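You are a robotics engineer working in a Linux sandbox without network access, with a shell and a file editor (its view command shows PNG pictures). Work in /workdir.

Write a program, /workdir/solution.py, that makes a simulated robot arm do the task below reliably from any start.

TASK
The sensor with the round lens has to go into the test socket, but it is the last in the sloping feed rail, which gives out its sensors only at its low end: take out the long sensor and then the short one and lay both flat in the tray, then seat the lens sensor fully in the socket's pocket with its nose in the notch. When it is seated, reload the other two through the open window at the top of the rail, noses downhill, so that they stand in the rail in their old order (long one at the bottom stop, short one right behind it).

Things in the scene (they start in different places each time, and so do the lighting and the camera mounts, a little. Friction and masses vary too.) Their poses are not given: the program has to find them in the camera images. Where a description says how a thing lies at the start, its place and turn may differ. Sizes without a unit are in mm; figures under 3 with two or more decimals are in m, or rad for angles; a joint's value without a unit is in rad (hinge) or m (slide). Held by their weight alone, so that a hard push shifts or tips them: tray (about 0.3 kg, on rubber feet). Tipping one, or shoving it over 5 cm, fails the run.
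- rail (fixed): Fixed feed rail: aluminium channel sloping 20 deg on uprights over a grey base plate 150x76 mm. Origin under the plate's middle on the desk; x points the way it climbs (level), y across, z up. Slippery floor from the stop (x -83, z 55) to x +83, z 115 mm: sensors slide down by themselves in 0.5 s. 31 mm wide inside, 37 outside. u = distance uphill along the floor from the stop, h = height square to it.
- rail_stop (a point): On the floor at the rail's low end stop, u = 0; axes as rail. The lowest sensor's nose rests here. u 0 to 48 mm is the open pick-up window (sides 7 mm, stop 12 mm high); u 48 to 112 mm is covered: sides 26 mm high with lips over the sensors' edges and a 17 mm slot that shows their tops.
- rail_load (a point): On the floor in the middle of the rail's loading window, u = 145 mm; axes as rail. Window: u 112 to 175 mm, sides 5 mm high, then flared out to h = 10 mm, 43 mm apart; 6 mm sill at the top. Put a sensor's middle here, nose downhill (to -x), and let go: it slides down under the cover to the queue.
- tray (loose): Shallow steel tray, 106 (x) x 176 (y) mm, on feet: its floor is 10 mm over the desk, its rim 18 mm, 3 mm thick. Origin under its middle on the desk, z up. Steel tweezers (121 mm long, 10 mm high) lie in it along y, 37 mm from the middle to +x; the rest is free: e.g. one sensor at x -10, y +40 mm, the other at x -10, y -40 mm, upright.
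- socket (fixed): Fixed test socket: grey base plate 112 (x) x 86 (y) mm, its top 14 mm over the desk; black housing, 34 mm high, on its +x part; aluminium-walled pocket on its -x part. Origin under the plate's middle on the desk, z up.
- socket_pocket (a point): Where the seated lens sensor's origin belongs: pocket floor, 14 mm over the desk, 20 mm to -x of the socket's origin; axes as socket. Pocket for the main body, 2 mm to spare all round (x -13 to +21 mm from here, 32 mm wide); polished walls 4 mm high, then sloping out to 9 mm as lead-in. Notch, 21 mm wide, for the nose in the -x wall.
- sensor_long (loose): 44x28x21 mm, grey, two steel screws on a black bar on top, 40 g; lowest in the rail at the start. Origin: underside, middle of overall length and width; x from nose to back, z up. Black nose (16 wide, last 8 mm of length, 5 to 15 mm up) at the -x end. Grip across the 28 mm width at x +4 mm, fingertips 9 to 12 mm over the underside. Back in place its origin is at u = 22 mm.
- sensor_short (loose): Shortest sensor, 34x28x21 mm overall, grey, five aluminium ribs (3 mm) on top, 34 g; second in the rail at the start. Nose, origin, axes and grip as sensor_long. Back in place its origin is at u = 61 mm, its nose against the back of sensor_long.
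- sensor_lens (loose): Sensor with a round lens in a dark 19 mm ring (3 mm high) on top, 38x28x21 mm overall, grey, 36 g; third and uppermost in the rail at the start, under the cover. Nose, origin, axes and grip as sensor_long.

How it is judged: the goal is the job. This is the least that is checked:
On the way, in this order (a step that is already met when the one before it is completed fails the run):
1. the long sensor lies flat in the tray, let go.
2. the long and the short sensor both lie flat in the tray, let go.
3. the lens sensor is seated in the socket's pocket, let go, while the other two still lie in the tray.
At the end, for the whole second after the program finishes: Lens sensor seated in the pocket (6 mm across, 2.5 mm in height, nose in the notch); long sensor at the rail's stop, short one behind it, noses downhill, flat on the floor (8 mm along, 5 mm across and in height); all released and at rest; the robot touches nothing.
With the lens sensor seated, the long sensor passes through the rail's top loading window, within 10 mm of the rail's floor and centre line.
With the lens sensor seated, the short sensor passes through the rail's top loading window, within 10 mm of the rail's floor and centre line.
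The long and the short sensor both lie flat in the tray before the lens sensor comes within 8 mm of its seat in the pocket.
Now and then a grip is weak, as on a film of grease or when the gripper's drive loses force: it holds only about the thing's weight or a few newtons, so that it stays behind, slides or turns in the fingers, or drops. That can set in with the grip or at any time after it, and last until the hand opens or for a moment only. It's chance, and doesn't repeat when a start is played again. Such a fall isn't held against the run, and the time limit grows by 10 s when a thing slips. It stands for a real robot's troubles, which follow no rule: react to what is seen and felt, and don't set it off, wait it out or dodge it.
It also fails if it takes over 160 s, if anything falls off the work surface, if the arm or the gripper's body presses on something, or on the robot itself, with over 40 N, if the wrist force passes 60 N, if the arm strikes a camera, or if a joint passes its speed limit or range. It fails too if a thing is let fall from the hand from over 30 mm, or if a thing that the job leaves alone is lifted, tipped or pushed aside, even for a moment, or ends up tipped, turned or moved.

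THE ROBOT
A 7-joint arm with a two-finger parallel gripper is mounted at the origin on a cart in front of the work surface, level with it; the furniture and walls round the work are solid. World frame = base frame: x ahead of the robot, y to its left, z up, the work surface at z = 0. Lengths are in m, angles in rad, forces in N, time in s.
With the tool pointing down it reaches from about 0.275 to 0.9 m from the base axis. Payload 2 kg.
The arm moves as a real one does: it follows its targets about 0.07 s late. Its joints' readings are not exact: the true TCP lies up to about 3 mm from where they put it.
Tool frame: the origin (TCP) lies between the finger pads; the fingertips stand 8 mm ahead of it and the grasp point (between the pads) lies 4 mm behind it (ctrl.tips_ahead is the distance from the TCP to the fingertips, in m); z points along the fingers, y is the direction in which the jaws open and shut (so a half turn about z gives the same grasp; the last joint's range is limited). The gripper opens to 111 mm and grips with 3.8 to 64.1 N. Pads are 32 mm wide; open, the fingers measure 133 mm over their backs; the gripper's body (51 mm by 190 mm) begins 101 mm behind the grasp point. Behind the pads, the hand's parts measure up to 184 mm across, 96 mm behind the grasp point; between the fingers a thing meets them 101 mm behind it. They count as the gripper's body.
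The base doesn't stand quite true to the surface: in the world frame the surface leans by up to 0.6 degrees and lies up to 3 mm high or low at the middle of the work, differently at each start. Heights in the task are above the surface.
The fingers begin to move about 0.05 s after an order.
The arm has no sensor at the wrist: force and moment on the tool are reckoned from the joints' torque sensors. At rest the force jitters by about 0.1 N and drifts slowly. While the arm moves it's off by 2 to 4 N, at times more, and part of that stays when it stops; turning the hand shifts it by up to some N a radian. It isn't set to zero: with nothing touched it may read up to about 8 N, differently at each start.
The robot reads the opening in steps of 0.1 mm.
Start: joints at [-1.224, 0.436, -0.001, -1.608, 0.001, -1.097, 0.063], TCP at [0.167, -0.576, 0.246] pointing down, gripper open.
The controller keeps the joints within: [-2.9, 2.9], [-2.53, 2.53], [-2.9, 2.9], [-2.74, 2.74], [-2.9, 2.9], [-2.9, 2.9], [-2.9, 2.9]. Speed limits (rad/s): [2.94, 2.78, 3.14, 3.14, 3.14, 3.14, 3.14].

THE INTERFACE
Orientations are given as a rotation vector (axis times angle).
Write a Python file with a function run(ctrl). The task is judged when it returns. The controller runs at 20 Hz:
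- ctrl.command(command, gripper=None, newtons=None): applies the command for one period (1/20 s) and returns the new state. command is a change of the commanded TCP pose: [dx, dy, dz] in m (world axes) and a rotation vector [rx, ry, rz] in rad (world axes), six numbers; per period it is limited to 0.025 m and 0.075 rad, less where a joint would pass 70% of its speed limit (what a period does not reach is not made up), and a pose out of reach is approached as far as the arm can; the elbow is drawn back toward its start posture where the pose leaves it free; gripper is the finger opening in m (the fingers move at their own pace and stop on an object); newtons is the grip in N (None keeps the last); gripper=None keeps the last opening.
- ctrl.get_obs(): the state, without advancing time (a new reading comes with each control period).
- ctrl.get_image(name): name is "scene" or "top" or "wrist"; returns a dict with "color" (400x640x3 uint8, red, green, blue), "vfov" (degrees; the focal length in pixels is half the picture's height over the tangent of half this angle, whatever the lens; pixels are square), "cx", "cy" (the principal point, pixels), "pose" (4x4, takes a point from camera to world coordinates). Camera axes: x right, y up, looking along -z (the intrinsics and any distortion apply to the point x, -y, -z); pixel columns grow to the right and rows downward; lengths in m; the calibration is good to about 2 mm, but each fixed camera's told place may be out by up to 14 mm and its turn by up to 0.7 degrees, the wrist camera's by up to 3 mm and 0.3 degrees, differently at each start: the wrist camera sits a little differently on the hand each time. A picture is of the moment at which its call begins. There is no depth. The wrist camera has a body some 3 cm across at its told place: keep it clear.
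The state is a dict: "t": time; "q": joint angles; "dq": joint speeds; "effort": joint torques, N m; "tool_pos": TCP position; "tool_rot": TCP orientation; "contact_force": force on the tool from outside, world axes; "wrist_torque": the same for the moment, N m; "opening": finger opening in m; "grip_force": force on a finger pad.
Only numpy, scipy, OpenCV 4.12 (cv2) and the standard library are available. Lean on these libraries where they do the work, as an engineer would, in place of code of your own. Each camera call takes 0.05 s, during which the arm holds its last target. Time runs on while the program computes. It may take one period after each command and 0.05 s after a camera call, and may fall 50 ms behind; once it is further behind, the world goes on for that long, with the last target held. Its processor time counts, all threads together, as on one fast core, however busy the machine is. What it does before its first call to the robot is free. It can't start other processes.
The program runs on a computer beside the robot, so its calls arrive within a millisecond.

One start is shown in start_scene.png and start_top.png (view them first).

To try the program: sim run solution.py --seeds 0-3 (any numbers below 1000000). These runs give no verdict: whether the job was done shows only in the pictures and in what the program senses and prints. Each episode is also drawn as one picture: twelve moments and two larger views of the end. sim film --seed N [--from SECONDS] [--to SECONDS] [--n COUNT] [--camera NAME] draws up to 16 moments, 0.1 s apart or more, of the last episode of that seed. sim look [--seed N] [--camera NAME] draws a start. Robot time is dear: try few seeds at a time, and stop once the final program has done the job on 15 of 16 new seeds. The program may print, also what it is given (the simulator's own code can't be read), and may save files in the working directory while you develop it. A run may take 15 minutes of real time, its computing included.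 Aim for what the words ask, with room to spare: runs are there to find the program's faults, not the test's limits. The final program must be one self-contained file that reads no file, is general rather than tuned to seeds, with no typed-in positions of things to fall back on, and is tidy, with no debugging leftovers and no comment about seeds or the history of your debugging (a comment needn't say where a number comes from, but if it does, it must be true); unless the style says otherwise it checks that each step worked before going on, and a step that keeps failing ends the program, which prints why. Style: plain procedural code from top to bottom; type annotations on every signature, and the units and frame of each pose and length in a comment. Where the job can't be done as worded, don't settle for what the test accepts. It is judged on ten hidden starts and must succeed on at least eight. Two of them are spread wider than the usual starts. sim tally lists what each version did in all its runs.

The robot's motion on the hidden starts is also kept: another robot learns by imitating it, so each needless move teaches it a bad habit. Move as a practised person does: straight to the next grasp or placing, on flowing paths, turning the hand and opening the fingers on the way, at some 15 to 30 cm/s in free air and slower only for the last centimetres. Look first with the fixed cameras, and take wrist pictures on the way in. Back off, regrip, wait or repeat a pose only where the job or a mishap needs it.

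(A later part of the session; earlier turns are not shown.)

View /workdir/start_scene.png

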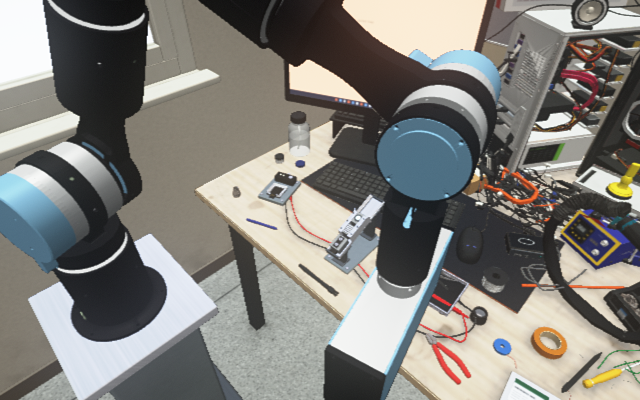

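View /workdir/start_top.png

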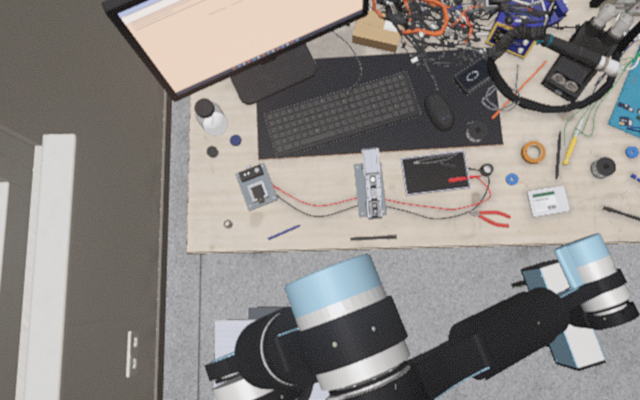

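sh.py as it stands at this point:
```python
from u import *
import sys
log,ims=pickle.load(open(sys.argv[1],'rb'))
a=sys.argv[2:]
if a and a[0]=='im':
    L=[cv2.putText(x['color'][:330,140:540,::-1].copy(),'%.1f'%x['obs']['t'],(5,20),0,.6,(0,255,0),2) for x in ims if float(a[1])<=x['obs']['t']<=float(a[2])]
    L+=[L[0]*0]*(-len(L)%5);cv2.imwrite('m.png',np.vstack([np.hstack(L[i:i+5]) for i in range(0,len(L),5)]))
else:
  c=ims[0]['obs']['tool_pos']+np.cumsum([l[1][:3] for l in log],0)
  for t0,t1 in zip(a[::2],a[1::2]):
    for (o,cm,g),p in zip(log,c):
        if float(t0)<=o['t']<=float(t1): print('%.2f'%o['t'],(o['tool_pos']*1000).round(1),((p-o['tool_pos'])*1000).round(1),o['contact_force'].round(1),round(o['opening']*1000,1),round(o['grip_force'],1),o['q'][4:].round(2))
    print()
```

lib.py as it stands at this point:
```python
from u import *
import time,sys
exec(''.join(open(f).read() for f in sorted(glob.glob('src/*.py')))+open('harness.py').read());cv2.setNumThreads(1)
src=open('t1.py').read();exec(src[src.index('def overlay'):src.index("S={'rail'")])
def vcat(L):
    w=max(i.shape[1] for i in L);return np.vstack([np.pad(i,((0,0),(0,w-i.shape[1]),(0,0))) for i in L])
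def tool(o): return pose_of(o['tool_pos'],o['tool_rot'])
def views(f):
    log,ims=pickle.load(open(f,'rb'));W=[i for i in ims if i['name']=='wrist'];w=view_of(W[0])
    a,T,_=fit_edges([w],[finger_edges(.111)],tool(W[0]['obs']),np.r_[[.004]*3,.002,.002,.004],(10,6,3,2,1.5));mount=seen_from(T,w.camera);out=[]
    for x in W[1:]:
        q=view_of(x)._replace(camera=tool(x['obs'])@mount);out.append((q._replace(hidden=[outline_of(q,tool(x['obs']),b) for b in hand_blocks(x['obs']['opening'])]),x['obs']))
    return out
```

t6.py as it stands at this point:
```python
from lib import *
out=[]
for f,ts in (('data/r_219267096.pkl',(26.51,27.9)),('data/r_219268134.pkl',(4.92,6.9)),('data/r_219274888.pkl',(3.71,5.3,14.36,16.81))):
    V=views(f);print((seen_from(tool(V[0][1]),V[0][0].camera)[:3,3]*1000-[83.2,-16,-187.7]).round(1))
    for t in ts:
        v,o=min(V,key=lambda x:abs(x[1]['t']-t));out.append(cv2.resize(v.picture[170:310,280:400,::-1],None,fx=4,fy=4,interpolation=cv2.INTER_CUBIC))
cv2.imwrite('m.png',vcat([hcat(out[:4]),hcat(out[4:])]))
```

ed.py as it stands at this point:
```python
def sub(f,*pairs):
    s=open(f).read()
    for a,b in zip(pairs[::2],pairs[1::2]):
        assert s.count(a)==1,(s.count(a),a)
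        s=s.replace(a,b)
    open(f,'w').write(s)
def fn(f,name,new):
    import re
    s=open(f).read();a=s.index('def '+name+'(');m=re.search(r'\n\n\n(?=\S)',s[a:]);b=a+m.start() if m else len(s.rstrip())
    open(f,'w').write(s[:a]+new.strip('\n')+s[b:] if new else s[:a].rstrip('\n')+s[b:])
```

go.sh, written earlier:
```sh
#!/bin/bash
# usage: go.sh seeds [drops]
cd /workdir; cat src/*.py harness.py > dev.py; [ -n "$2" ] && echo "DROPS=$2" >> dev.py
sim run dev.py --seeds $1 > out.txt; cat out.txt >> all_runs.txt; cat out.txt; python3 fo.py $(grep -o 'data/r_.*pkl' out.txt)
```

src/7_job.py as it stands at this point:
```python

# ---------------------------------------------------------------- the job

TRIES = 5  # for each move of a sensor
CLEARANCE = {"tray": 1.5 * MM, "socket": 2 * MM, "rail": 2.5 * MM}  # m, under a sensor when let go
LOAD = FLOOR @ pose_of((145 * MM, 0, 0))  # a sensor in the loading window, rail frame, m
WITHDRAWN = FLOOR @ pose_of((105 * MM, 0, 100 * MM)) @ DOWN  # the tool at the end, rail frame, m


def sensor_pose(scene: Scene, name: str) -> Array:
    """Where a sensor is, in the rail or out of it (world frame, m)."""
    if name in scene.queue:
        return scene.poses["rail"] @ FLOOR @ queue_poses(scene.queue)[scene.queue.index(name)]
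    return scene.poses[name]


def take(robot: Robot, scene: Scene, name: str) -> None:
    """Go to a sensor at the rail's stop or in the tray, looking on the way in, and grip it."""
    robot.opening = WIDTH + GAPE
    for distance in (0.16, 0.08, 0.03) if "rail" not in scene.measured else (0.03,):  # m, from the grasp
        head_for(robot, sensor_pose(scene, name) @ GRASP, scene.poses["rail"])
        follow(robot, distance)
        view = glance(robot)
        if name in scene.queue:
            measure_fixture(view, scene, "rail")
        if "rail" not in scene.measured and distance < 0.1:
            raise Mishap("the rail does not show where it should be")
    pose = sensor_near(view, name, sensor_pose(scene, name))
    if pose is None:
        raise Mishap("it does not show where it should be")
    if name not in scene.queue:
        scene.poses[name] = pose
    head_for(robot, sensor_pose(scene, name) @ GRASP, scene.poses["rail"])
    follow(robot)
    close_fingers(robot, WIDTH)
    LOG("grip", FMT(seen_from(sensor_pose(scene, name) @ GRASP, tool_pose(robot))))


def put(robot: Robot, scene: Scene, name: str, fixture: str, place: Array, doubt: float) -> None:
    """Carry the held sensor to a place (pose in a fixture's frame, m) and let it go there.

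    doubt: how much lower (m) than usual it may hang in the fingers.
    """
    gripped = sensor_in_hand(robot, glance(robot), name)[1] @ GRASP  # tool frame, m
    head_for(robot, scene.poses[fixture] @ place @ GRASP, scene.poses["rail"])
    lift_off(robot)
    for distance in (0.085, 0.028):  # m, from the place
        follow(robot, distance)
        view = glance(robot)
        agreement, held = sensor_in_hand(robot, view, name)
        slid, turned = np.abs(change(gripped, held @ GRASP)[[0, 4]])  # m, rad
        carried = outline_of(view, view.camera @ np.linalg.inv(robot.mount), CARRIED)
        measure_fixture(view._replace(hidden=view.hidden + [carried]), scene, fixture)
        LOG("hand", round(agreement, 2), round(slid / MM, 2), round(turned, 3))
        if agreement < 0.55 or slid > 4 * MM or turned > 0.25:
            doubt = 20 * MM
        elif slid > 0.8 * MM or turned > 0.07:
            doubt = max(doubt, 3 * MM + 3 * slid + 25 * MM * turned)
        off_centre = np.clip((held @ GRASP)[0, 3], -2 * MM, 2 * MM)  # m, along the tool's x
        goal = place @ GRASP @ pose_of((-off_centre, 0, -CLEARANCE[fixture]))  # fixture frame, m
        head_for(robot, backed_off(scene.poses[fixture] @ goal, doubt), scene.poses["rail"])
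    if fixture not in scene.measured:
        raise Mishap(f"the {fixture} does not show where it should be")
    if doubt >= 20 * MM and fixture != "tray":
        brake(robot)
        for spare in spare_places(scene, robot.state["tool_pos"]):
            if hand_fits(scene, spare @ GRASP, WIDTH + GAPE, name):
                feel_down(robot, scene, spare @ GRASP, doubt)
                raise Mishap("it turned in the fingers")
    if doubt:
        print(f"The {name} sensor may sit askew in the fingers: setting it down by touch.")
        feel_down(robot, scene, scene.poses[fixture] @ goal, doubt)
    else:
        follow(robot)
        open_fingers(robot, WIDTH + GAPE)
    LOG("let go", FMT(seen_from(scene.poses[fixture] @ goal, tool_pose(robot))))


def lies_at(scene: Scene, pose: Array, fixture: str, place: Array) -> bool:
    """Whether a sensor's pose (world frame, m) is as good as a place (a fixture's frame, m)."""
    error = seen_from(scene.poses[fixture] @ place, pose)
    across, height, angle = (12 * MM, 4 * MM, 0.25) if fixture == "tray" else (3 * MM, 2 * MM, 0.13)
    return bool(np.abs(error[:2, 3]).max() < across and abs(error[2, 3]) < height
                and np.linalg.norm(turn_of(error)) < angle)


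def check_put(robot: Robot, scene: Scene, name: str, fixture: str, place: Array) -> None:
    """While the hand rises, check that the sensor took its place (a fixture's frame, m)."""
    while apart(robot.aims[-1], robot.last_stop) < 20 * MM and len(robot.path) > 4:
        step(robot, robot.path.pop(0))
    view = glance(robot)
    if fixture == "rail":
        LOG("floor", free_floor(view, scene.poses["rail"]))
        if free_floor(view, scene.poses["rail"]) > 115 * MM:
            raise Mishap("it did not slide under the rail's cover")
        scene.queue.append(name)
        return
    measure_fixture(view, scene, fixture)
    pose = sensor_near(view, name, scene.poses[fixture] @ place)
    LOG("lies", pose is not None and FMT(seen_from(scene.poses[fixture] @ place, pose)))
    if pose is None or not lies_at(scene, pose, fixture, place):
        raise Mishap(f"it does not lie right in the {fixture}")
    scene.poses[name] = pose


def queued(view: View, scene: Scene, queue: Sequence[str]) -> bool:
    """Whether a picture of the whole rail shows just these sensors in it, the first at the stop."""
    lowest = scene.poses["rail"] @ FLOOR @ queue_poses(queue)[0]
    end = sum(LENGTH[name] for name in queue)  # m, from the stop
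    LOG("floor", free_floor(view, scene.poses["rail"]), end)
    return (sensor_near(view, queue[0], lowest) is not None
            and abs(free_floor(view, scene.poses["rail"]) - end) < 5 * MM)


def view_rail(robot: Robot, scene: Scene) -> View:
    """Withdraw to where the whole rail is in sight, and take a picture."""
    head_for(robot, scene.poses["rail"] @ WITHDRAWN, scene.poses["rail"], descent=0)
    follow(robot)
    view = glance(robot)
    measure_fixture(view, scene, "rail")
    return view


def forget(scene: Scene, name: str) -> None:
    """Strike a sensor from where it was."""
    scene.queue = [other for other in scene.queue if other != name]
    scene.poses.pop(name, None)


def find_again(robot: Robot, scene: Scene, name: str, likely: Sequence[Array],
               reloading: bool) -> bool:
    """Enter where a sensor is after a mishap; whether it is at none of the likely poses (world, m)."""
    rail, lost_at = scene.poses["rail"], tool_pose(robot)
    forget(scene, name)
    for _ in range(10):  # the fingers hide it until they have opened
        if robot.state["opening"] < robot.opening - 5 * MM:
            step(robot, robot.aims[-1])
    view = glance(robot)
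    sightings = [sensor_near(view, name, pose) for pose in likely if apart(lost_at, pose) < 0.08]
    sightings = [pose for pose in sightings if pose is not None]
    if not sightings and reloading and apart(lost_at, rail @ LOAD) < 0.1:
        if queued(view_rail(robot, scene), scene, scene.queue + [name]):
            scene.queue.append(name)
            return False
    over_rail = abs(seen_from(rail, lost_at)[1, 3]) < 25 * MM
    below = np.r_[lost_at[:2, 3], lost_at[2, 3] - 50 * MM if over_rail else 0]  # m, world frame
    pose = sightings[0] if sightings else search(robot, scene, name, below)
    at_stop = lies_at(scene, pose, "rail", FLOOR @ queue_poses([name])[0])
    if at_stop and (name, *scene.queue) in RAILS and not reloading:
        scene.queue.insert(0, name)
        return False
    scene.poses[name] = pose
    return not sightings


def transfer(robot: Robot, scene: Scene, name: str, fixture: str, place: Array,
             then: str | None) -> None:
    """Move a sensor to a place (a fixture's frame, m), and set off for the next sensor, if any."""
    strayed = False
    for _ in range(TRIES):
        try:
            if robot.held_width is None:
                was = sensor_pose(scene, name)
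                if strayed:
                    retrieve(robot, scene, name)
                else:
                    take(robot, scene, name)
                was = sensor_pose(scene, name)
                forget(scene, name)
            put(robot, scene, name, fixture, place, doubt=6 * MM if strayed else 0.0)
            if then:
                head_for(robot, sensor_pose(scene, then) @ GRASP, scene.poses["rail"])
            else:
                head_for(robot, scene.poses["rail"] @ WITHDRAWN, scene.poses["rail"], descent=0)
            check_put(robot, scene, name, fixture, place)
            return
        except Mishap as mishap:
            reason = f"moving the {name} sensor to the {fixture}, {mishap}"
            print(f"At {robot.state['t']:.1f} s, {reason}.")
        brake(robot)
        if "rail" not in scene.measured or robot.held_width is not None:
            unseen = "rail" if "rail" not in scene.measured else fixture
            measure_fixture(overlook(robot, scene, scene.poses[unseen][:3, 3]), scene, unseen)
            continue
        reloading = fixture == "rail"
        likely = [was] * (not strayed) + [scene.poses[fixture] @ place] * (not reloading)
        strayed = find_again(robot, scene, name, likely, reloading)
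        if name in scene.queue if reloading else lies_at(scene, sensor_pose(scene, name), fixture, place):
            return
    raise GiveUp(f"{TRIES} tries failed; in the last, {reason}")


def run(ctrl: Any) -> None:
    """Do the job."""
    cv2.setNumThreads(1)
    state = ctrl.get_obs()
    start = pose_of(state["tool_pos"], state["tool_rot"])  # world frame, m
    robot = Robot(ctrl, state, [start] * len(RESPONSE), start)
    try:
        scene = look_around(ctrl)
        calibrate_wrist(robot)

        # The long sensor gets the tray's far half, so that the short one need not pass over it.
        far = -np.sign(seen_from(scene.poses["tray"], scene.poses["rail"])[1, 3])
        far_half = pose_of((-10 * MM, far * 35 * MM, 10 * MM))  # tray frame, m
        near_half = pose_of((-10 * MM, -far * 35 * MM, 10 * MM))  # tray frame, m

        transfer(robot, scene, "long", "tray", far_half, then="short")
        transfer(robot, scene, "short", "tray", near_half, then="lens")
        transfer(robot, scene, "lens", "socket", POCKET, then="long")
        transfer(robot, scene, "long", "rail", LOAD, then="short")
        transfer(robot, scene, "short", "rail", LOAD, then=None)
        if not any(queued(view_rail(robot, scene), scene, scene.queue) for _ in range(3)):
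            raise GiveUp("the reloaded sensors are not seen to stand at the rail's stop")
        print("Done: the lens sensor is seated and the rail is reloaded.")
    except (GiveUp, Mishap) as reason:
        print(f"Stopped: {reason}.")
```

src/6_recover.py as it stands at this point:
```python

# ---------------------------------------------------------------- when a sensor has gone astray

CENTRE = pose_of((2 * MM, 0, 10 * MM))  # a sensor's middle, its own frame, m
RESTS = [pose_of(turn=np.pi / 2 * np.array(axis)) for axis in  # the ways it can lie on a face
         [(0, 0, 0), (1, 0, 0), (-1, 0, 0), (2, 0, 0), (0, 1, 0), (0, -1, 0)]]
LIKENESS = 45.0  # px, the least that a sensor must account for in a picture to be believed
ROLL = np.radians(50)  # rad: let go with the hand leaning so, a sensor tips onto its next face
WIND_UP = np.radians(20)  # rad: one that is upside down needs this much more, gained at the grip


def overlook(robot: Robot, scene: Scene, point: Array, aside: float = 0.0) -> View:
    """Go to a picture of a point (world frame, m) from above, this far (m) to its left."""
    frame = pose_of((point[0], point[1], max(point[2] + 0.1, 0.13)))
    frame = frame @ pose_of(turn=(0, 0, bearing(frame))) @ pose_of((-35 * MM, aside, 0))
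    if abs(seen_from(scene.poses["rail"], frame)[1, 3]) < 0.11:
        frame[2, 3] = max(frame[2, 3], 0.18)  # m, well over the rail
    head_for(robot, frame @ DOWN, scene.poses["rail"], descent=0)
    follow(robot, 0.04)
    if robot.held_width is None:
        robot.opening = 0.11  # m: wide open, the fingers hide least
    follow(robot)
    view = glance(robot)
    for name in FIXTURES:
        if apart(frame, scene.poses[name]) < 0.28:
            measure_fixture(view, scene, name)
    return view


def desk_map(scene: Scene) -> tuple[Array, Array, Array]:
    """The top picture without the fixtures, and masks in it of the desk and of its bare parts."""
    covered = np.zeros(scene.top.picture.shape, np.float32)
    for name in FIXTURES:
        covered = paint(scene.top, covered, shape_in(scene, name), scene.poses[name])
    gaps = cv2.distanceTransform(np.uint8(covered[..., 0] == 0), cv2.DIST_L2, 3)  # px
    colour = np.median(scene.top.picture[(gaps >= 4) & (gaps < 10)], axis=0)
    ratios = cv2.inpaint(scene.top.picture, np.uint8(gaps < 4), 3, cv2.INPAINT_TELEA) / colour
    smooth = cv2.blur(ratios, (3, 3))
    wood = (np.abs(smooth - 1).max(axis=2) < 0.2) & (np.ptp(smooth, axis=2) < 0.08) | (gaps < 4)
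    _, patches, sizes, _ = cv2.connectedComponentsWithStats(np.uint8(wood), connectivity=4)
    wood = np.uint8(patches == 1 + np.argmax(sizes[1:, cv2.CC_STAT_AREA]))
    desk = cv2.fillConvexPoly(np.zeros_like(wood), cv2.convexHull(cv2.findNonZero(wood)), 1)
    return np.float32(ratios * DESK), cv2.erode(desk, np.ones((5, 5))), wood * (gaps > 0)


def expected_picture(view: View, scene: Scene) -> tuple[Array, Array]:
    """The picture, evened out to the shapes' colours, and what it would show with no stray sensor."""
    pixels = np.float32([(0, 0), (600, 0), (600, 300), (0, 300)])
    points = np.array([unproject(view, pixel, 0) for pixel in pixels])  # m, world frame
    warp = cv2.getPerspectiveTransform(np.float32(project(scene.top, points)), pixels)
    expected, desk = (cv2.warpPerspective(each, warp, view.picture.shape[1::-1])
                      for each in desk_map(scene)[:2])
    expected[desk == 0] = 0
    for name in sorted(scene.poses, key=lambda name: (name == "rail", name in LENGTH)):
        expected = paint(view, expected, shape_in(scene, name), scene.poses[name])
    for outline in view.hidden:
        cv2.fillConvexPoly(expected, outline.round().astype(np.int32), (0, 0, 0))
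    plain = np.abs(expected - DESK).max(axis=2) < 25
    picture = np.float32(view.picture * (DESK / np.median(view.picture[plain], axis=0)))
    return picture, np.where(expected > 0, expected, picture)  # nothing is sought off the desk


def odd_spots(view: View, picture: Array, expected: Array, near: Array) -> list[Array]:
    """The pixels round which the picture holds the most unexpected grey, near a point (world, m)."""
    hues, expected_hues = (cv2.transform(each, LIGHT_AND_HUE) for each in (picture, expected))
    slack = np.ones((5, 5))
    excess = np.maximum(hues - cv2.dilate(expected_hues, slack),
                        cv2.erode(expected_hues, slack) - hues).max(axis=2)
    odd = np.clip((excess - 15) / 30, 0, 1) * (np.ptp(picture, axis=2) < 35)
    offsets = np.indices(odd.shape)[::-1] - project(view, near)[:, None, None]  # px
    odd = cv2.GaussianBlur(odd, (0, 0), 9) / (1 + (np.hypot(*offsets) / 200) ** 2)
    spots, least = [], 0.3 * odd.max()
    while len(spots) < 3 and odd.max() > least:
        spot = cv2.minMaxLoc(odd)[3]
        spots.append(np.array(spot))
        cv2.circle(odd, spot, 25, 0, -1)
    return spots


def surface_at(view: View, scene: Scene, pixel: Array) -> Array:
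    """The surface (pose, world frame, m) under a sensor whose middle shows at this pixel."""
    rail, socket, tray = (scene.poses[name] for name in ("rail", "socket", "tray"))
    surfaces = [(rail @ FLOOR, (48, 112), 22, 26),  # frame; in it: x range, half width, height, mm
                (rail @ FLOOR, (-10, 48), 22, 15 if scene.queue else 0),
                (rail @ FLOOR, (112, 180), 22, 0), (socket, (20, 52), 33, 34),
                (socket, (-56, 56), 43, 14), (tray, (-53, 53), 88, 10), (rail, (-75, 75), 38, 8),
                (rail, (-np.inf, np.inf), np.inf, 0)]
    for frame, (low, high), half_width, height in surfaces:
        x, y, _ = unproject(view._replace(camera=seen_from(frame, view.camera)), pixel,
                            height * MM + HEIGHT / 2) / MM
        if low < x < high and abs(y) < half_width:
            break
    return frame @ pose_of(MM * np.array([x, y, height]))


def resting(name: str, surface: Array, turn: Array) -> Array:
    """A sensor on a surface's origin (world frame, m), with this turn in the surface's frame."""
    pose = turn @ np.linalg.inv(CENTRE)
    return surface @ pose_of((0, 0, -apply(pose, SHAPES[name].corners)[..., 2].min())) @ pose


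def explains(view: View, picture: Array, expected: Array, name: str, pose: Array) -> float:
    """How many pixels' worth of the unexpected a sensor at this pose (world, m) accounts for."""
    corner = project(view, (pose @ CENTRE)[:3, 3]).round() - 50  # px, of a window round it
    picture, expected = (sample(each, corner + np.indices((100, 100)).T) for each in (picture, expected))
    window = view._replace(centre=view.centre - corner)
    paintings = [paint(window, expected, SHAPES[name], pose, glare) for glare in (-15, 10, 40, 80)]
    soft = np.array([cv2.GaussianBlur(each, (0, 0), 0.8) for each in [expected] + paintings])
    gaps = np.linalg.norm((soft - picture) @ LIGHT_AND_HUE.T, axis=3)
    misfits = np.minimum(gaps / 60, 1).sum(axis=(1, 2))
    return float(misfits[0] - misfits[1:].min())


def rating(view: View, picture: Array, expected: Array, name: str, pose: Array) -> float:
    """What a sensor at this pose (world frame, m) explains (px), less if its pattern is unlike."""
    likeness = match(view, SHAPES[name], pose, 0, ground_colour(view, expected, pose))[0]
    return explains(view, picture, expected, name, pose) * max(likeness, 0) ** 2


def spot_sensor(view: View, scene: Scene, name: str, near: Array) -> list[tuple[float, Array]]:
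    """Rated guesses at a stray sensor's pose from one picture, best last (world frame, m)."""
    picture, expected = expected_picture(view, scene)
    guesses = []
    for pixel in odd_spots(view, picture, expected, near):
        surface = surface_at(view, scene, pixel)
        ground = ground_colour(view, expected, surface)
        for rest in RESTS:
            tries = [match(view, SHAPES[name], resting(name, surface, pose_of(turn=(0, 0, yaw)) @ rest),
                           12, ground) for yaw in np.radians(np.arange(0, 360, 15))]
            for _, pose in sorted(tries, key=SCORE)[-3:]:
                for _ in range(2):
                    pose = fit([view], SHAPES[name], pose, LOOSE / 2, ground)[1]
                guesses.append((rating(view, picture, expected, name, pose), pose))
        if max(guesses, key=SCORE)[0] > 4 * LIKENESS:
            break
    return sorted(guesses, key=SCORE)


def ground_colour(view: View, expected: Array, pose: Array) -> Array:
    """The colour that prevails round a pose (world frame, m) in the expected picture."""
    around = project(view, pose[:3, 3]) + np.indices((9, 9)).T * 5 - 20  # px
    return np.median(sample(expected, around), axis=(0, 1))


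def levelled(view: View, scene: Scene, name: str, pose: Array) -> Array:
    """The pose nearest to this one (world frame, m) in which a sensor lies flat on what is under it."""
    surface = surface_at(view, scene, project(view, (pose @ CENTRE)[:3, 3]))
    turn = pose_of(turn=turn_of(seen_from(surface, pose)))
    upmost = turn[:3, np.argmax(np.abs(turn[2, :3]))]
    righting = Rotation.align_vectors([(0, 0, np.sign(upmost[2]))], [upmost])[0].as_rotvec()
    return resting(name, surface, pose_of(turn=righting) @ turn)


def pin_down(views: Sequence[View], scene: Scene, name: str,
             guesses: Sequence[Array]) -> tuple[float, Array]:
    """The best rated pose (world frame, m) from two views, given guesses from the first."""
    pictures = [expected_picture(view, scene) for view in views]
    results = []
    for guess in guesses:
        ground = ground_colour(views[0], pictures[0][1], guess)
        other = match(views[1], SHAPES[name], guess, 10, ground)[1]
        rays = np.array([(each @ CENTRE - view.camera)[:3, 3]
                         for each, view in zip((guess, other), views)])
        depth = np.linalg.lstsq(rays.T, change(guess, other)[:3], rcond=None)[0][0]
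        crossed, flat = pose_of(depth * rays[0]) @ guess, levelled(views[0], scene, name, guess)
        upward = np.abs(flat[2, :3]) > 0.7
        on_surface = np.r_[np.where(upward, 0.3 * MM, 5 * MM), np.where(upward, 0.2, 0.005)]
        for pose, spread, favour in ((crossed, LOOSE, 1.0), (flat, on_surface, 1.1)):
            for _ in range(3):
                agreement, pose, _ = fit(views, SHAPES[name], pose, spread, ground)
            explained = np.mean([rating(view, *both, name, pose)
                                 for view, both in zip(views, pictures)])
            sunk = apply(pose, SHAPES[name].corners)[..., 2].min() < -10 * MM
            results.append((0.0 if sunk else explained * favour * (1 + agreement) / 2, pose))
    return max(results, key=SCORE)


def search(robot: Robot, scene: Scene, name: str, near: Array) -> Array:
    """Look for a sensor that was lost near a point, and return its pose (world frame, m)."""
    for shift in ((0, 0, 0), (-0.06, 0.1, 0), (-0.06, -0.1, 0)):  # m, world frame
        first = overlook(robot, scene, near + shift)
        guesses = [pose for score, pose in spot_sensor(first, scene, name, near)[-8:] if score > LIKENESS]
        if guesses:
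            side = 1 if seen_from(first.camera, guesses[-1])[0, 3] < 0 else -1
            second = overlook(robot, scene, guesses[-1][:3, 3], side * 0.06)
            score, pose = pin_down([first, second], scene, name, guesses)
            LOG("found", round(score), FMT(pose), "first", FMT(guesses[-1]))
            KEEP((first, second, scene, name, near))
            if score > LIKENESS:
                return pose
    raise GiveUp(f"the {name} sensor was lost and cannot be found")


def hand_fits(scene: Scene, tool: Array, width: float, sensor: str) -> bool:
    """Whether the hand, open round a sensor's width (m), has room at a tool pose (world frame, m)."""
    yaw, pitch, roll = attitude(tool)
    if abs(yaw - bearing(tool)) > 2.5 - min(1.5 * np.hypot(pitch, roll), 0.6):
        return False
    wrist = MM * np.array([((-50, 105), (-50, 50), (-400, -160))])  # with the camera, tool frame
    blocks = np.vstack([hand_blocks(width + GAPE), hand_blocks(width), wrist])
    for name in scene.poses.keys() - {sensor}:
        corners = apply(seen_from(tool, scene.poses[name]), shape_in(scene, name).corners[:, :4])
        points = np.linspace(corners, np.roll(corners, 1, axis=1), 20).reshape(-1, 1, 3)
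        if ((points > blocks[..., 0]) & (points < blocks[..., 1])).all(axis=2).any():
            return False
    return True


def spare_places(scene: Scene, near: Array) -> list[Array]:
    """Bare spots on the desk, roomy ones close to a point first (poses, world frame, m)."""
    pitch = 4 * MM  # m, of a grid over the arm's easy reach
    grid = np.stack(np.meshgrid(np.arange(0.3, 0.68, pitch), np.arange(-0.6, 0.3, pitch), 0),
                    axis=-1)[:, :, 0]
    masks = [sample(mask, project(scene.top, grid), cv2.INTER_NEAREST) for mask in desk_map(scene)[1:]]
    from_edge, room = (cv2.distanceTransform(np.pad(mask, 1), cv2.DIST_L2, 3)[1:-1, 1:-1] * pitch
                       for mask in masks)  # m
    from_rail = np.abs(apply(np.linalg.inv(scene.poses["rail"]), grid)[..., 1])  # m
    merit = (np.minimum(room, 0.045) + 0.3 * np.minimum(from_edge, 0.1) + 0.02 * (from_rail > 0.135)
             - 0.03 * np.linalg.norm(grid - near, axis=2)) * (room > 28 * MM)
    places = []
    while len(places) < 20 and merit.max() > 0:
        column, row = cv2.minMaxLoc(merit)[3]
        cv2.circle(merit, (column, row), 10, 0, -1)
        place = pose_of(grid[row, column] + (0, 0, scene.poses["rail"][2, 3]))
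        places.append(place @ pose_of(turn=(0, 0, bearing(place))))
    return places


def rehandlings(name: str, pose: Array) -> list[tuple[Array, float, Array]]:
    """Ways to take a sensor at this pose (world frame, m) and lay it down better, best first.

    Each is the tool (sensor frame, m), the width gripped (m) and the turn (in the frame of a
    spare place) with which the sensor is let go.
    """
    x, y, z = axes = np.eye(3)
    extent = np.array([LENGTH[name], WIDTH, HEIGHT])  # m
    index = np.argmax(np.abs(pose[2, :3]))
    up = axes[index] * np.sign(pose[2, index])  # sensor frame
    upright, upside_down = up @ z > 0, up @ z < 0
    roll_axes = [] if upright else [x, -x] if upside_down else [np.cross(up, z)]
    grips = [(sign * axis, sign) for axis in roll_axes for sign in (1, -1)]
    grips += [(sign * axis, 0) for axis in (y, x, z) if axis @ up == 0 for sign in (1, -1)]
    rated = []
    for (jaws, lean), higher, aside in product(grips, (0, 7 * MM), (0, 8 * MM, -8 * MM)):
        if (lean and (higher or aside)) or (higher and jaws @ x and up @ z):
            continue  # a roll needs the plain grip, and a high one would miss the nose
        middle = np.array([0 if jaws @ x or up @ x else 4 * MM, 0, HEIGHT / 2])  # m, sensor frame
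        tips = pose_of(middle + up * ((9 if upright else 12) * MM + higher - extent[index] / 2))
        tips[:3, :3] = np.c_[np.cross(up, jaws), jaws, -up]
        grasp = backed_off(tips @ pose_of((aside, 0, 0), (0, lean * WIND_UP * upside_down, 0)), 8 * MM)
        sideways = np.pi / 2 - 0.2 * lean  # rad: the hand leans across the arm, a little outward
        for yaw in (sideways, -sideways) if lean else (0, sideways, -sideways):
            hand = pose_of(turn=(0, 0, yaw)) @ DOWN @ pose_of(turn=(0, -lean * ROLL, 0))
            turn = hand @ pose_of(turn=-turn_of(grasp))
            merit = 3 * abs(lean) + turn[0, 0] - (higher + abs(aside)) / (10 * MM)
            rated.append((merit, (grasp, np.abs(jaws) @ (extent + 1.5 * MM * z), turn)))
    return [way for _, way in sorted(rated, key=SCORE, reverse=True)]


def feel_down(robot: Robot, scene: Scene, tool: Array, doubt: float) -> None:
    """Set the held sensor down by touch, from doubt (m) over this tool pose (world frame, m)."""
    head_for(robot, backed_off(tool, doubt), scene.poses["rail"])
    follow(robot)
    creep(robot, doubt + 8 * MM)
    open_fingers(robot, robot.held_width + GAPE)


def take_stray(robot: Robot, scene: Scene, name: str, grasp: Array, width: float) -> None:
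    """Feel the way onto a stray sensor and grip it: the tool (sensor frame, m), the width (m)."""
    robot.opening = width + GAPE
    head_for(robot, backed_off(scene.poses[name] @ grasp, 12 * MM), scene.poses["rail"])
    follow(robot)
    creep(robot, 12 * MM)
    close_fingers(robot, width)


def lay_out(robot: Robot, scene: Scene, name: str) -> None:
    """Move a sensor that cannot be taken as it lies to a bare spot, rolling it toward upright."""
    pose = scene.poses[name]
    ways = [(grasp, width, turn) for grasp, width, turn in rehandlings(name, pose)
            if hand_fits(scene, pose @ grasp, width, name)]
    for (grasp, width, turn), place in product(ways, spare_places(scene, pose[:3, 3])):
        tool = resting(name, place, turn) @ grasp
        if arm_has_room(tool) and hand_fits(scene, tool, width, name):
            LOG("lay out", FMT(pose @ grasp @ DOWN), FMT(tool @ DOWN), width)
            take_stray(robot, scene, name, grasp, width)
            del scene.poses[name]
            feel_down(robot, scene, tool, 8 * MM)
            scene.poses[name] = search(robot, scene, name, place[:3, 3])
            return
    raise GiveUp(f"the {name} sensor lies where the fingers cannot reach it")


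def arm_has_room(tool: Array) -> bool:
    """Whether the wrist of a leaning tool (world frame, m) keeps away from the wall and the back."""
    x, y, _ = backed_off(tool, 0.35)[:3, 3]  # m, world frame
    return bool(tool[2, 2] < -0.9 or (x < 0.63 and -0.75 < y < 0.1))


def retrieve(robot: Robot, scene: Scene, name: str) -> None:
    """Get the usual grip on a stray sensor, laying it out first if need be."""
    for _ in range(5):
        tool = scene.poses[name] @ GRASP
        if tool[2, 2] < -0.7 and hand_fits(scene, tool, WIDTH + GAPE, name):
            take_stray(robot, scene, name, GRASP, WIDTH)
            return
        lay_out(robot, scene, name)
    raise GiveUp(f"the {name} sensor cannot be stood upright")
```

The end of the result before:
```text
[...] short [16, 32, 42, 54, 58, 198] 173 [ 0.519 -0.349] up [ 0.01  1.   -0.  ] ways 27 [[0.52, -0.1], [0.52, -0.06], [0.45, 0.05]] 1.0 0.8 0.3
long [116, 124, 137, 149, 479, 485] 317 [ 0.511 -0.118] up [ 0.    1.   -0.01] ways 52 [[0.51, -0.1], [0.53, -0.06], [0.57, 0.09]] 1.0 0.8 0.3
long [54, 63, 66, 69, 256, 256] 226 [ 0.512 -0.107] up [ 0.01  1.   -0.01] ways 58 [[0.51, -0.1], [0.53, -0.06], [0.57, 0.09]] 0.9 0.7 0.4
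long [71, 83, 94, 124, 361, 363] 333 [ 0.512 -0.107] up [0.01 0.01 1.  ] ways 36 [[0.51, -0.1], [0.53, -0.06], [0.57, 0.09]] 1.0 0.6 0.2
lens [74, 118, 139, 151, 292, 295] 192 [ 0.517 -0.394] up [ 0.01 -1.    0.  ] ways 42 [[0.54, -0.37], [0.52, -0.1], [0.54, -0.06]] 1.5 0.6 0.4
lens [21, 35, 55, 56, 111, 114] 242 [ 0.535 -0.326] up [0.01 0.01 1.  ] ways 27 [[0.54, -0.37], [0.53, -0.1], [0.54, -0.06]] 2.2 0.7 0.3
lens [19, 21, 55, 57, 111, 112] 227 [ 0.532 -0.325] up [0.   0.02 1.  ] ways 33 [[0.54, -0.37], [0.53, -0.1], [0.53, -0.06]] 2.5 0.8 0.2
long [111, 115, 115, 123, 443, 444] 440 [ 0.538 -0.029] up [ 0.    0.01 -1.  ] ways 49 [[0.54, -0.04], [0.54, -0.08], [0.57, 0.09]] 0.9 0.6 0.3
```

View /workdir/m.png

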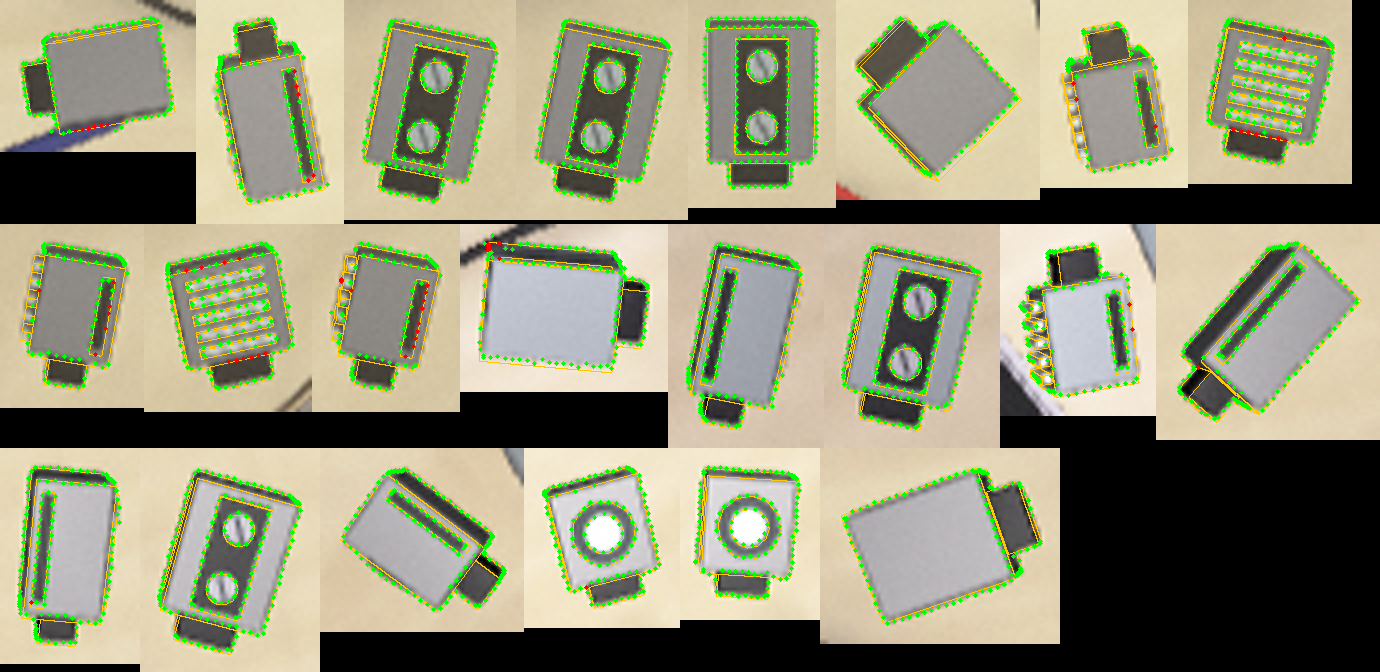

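```bash
cd /workdir; sed -i 's/WIDTH + GAPE, name)/WIDTH, name)/' src/6_recover.py src/7_job.py; ./go.sh 6 '{1:11,2:13,3:62,4:29,5:23}' | grep -v 'fix\|hand'
```

```text
seed 6: ran (13.42 s, 4.07 s of it while the program computed)
  peaks (forces smoothed over 0.04 s; joint_speed as a share of its limit): {'wrist_N': 3.1, 'joint_speed': 0.33}
  printed:
      2.44 near long 0.75 1.0
      3.24 grip [ 0.2  0.6 -0.3] [-0.1  0.1  0. ]
    At 3.8 s, moving the long sensor to the tray, it slipped out of the fingers.
      11.49 found 274 [ 421.3 -393.1   66.6] [  2.2 -18.9  -2.3] first [ 420.9 -394.4   63.4] [  3.1 -17.9  -2.5]
    Stopped: the long sensor lies where the fingers cannot reach it.
    data/r_220872644.pkl
seed 6 drawn, picture: /workdir/pics/film_23_6.png
1 run
data/r_220872644.pkl
```

```bash
cd /workdir; cat out.txt; python3 sh.py data/r_220872644.pkl 3.4 4.4;cat > t6.py <<'E'
from lib import *
V=views(sys.argv[1]);out=[cv2.resize(v.picture[40:330,180:500,::-1],None,fx=2,fy=2,interpolation=cv2.INTER_CUBIC) for v,o in V if float(sys.argv[2])<o['t']<float(sys.argv[3])]
cv2.imwrite('m.png',vcat([hcat(out[i:i+3]) for i in range(0,len(out),3)]))
E
python3 t6.py data/r_220872644.pkl 3 20
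```

View /workdir/m.png

```text
seed 6: ran (13.42 s, 4.07 s of it while the program computed)
  peaks (forces smoothed over 0.04 s; joint_speed as a share of its limit): {'wrist_N': 3.1, 'joint_speed': 0.33}
  printed:
      1.84 fix rail 0.84 [ 489.4 -400.8    0.6] [-0.   0.5 -3.4] [0.6 0.4 1. ]
      2.19 fix rail 0.87 [ 489.8 -401.1    0.8] [ 0.1  0.5 -3.1] [0.4 0.2 0.6]
      2.44 fix rail 0.85 [ 490.5 -401.     0.8] [ 0.1  0.5 -3. ] [0.4 0.3 0.6]
      2.44 near long 0.75 1.0
      3.24 grip [ 0.2  0.6 -0.3] [-0.1  0.1  0. ]
    At 3.8 s, moving the long sensor to the tray, it slipped out of the fingers.
      5.69 fix rail 0.81 [ 491.3 -398.9    0.7] [ 0.1  0.5 -2.9] [0.5 0.4 0.8]
      5.69 fix tray 0.93 [ 523.2 -231.6    1. ] [ 0.2 -0.1  9.5] [0.2 0.3 0.7]
      8.97 fix rail 0.87 [ 492.2 -398.9    0.7] [ 0.1  0.5 -3. ] [0.4 0.5 0.9]
      8.97 fix tray 0.97 [ 524.5 -231.6    0.1] [0.1 0.2 9.5] [0.2 0.2 0.4]
      11.49 fix rail 0.8 [ 490.8 -398.7    0.3] [ 0.1  0.5 -3. ] [0.4 0.4 0.6]
      11.49 found 274 [ 421.3 -393.1   66.6] [  2.2 -18.9  -2.3] first [ 420.9 -394.4   63.4] [  3.1 -17.9  -2.5]
    Stopped: the long sensor lies where the fingers cannot reach it.
    data/r_220872644.pkl
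seed 6 drawn, picture: /workdir/pics/film_23_6.png
1 run
3.44 [ 426.1 -397.3   86.3] [-1.7 -0.2  6.5] [-2.2  2.8 -1.1] 27.9 12.0 [ 0.15 -0.47 -0.84]
3.49 [ 425.  -396.9   89.4] [-1.8 -0.4  8.4] [-2.6  3.  -1.3] 27.9 12.0 [ 0.15 -0.48 -0.84]
3.54 [ 423.1 -396.3   94.1] [-1.1 -0.2  9.4] [-5.   2.5 -2. ] 27.9 12.0 [ 0.15 -0.5  -0.85]
3.59 [ 421.1 -395.9  100.1] [0.1 0.6 9.1] [-5.9  3.  -1.8] 27.9 12.0 [ 0.15 -0.51 -0.85]
3.64 [ 419.9 -395.6  107. ] [1.1 2.7 7.5] [-6.5  2.2 -1.6] 30.5 0.0 [ 0.15 -0.52 -0.85]
3.69 [ 419.8 -394.6  113.8] [2.1 5.3 5.1] [-7.1  2.2 -0.8] 31.5 0.0 [ 0.15 -0.54 -0.84]
3.74 [ 420.4 -392.2  119.7] [3.4 8.3 2.8] [-7.6  2.1 -0.3] 31.8 0.0 [ 0.15 -0.55 -0.83]
3.79 [ 421.8 -387.9  124.2] [ 5.  11.2  1.1] [-7.6  1.4 -0. ] 25.6 0.0 [ 0.14 -0.56 -0.82]
3.84 [ 424.3 -381.6  127.4] [ 6.5 13.7 -0.1] [-7.3  1.2 -1.1] 14.0 0.0 [ 0.13 -0.58 -0.8 ]
3.89 [ 428.  -373.4  129.6] [ 5.4 11.4 -0.5] [-6.7  3.  -0.6] 5.0 0.0 [ 0.12 -0.59 -0.78]
3.94 [ 432.5 -364.8  131.2] [ 2.7  6.8 -0.8] [-6.1  4.9 -1.3] 11.2 0.0 [ 0.11 -0.6  -0.76]
3.99 [ 436.5 -357.8  132.3] [-0.4  1.8 -1.3] [-6.2  4.5 -0.8] 22.8 0.0 [ 0.1  -0.61 -0.75]
4.04 [ 439.  -353.7  132.9] [-2.6 -1.6 -1.6] [-5.5  4.3 -0.4] 36.2 0.0 [ 0.1  -0.62 -0.74]
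4.09 [ 439.8 -352.3  133.2] [-3.4 -2.9 -1.9] [-5.6  3.9 -0.1] 43.9 0.0 [ 0.1  -0.62 -0.74]
4.19 [ 437.7 -354.4  132.9] [-1.6 -0.8  0. ] [-5.7  3.  -0.6] 47.5 0.0 [ 0.1  -0.62 -0.74]
4.24 [ 436.  -355.3  133. ] [-0.5  0.4  2.6] [-5.4  2.9 -0.5] 47.8 0.0 [ 0.1  -0.62 -0.74]
4.29 [ 433.9 -355.9  134. ] [0.7 1.4 5.1] [-6.   2.9 -0.9] 47.8 0.0 [ 0.1  -0.63 -0.73]
4.34 [ 432.1 -356.3  136.4] [1.4 2.3 6.9] [-6.2  2.9 -1.2] 47.9 0.0 [ 0.1  -0.64 -0.72]
4.39 [ 430.8 -356.   140.3] [1.6 2.9 7.6] [-6.6  3.  -1.9] 47.9 0.0 [ 0.1  -0.65 -0.7 ]
```

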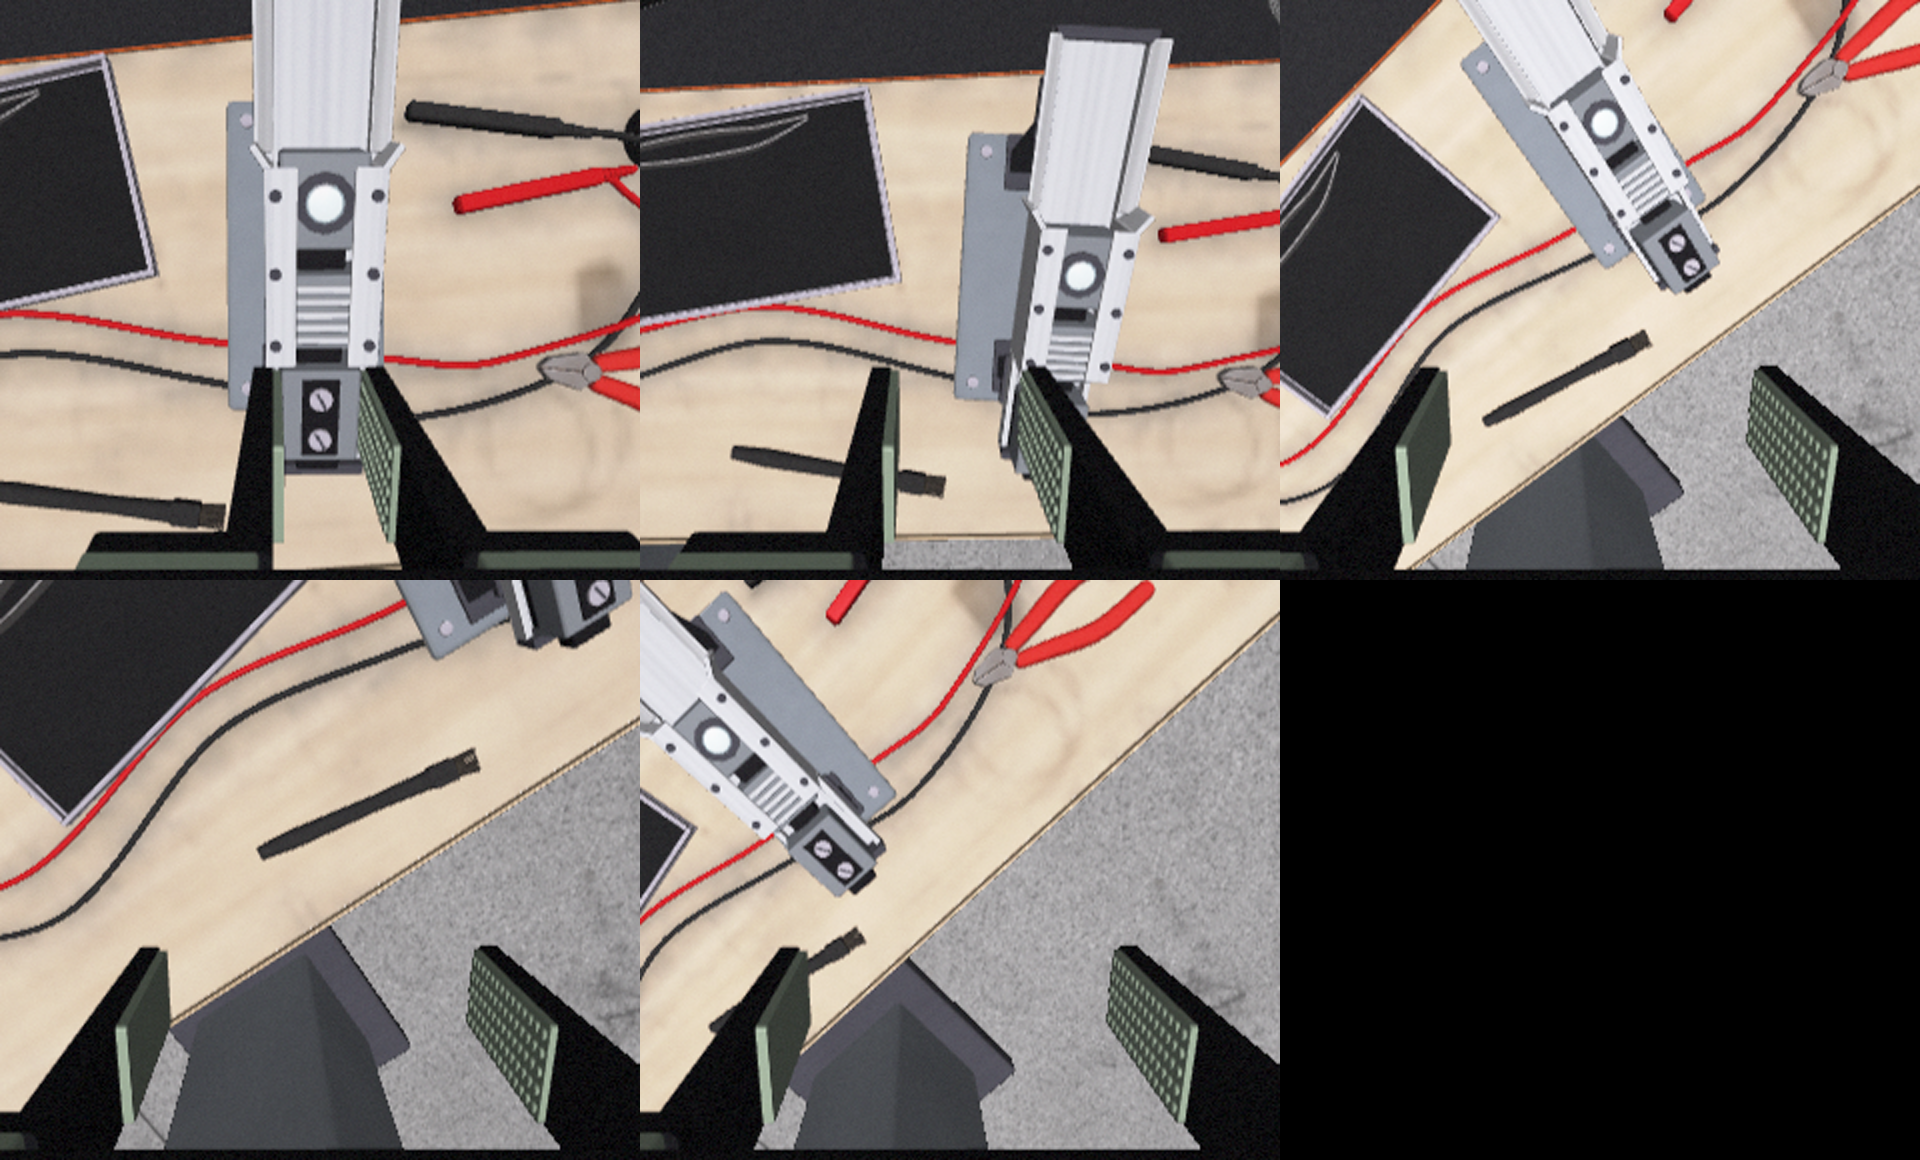

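```bash
cd /workdir; python3 - <<'E'
from ed import *
f='src/6_recover.py'
sub(f,'''        corners = apply(seen_from(tool, scene.poses[name]), shape_in(scene, name).corners[:, :4])
''','''        shape = RAILS[()] if name == "rail" else SHAPES[name]  # a stray may hold the queue back
        corners = apply(seen_from(tool, scene.poses[name]), shape.corners[:, :4])
''','((0, 0, 0), (-0.06, 0.1, 0), (-0.06, -0.1, 0))','((0, 0, 0), (0, 0.1, 0), (-0.06, 0, 0), (0, -0.1, 0))',
'''    frame = pose_of((point[0], point[1], max(point[2] + 0.1, 0.13)))
    frame = frame @ pose_of(turn=(0, 0, bearing(frame))) @ pose_of((-35 * MM, aside, 0))
''','''    frame = pose_of((max(point[0] - 35 * MM, 0.33), point[1] + aside, max(point[2] + 0.1, 0.13)))
''')
E
cat > t10.py <<'E'
from lib import *
a,b,sc,n,near=pickle.load(open('data/k_220872644.pkl','rb'))[0];sc=Scene(sc[0],sc[1],View(*sc[2]),sc[3]);out=[]
for v,o in views('data/r_220872644.pkl')[-3::2]:
    P,E=expected_picture(v,sc);G=spot_sensor(v,sc,n,near);print([round(g[0]) for g in G[-5:]],FMT(G[-1][1]),rating(v,P,E,n,pose_of([.4213,-.3931,.0666],np.radians([2.2,-18.9,-2.3]))))
    for q in odd_spots(v,P,E,near):cv2.circle(P,tuple(q.tolist()),20,(0,255,0));print(q,FMT(surface_at(v,sc,q)))
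    out.append(np.hstack([P,E])[:320].clip(0,255).astype('uint8')[...,::-1])
cv2.imwrite('m.png',vcat(out))
E
OMP_NUM_THREADS=1 OPENBLAS_NUM_THREADS=1 python3 t10.py
```

View /workdir/m.png

```text
[-13, -12, -12, -8, -3] [ 468.3 -403.2  124.3] [-41.6 -97.6 -58.7] 176.34651619544374
[336  91] [ 501.4 -398.3  116.6] [ -0.4 -19.5  -3. ]
[348 113] [ 482.1 -396.4  109.7] [ -0.4 -19.5  -3. ]
[362 134] [ 460.4 -396.1  102. ] [ -0.4 -19.5  -3. ]
[-11, -10, 11, 168, 232] [ 419.2 -392.9   65.1] [  1.7 -18.2  -2.5] 94.65449037486366
[213 113] [ 494.5 -403.7  114.2] [ -0.4 -19.5  -3. ]
[231 131] [ 476.2 -402.3  107.7] [ -0.4 -19.5  -3. ]
[276 177] [ 421.5 -394.7   76.5] [ -0.4 -19.5  -3. ]
```

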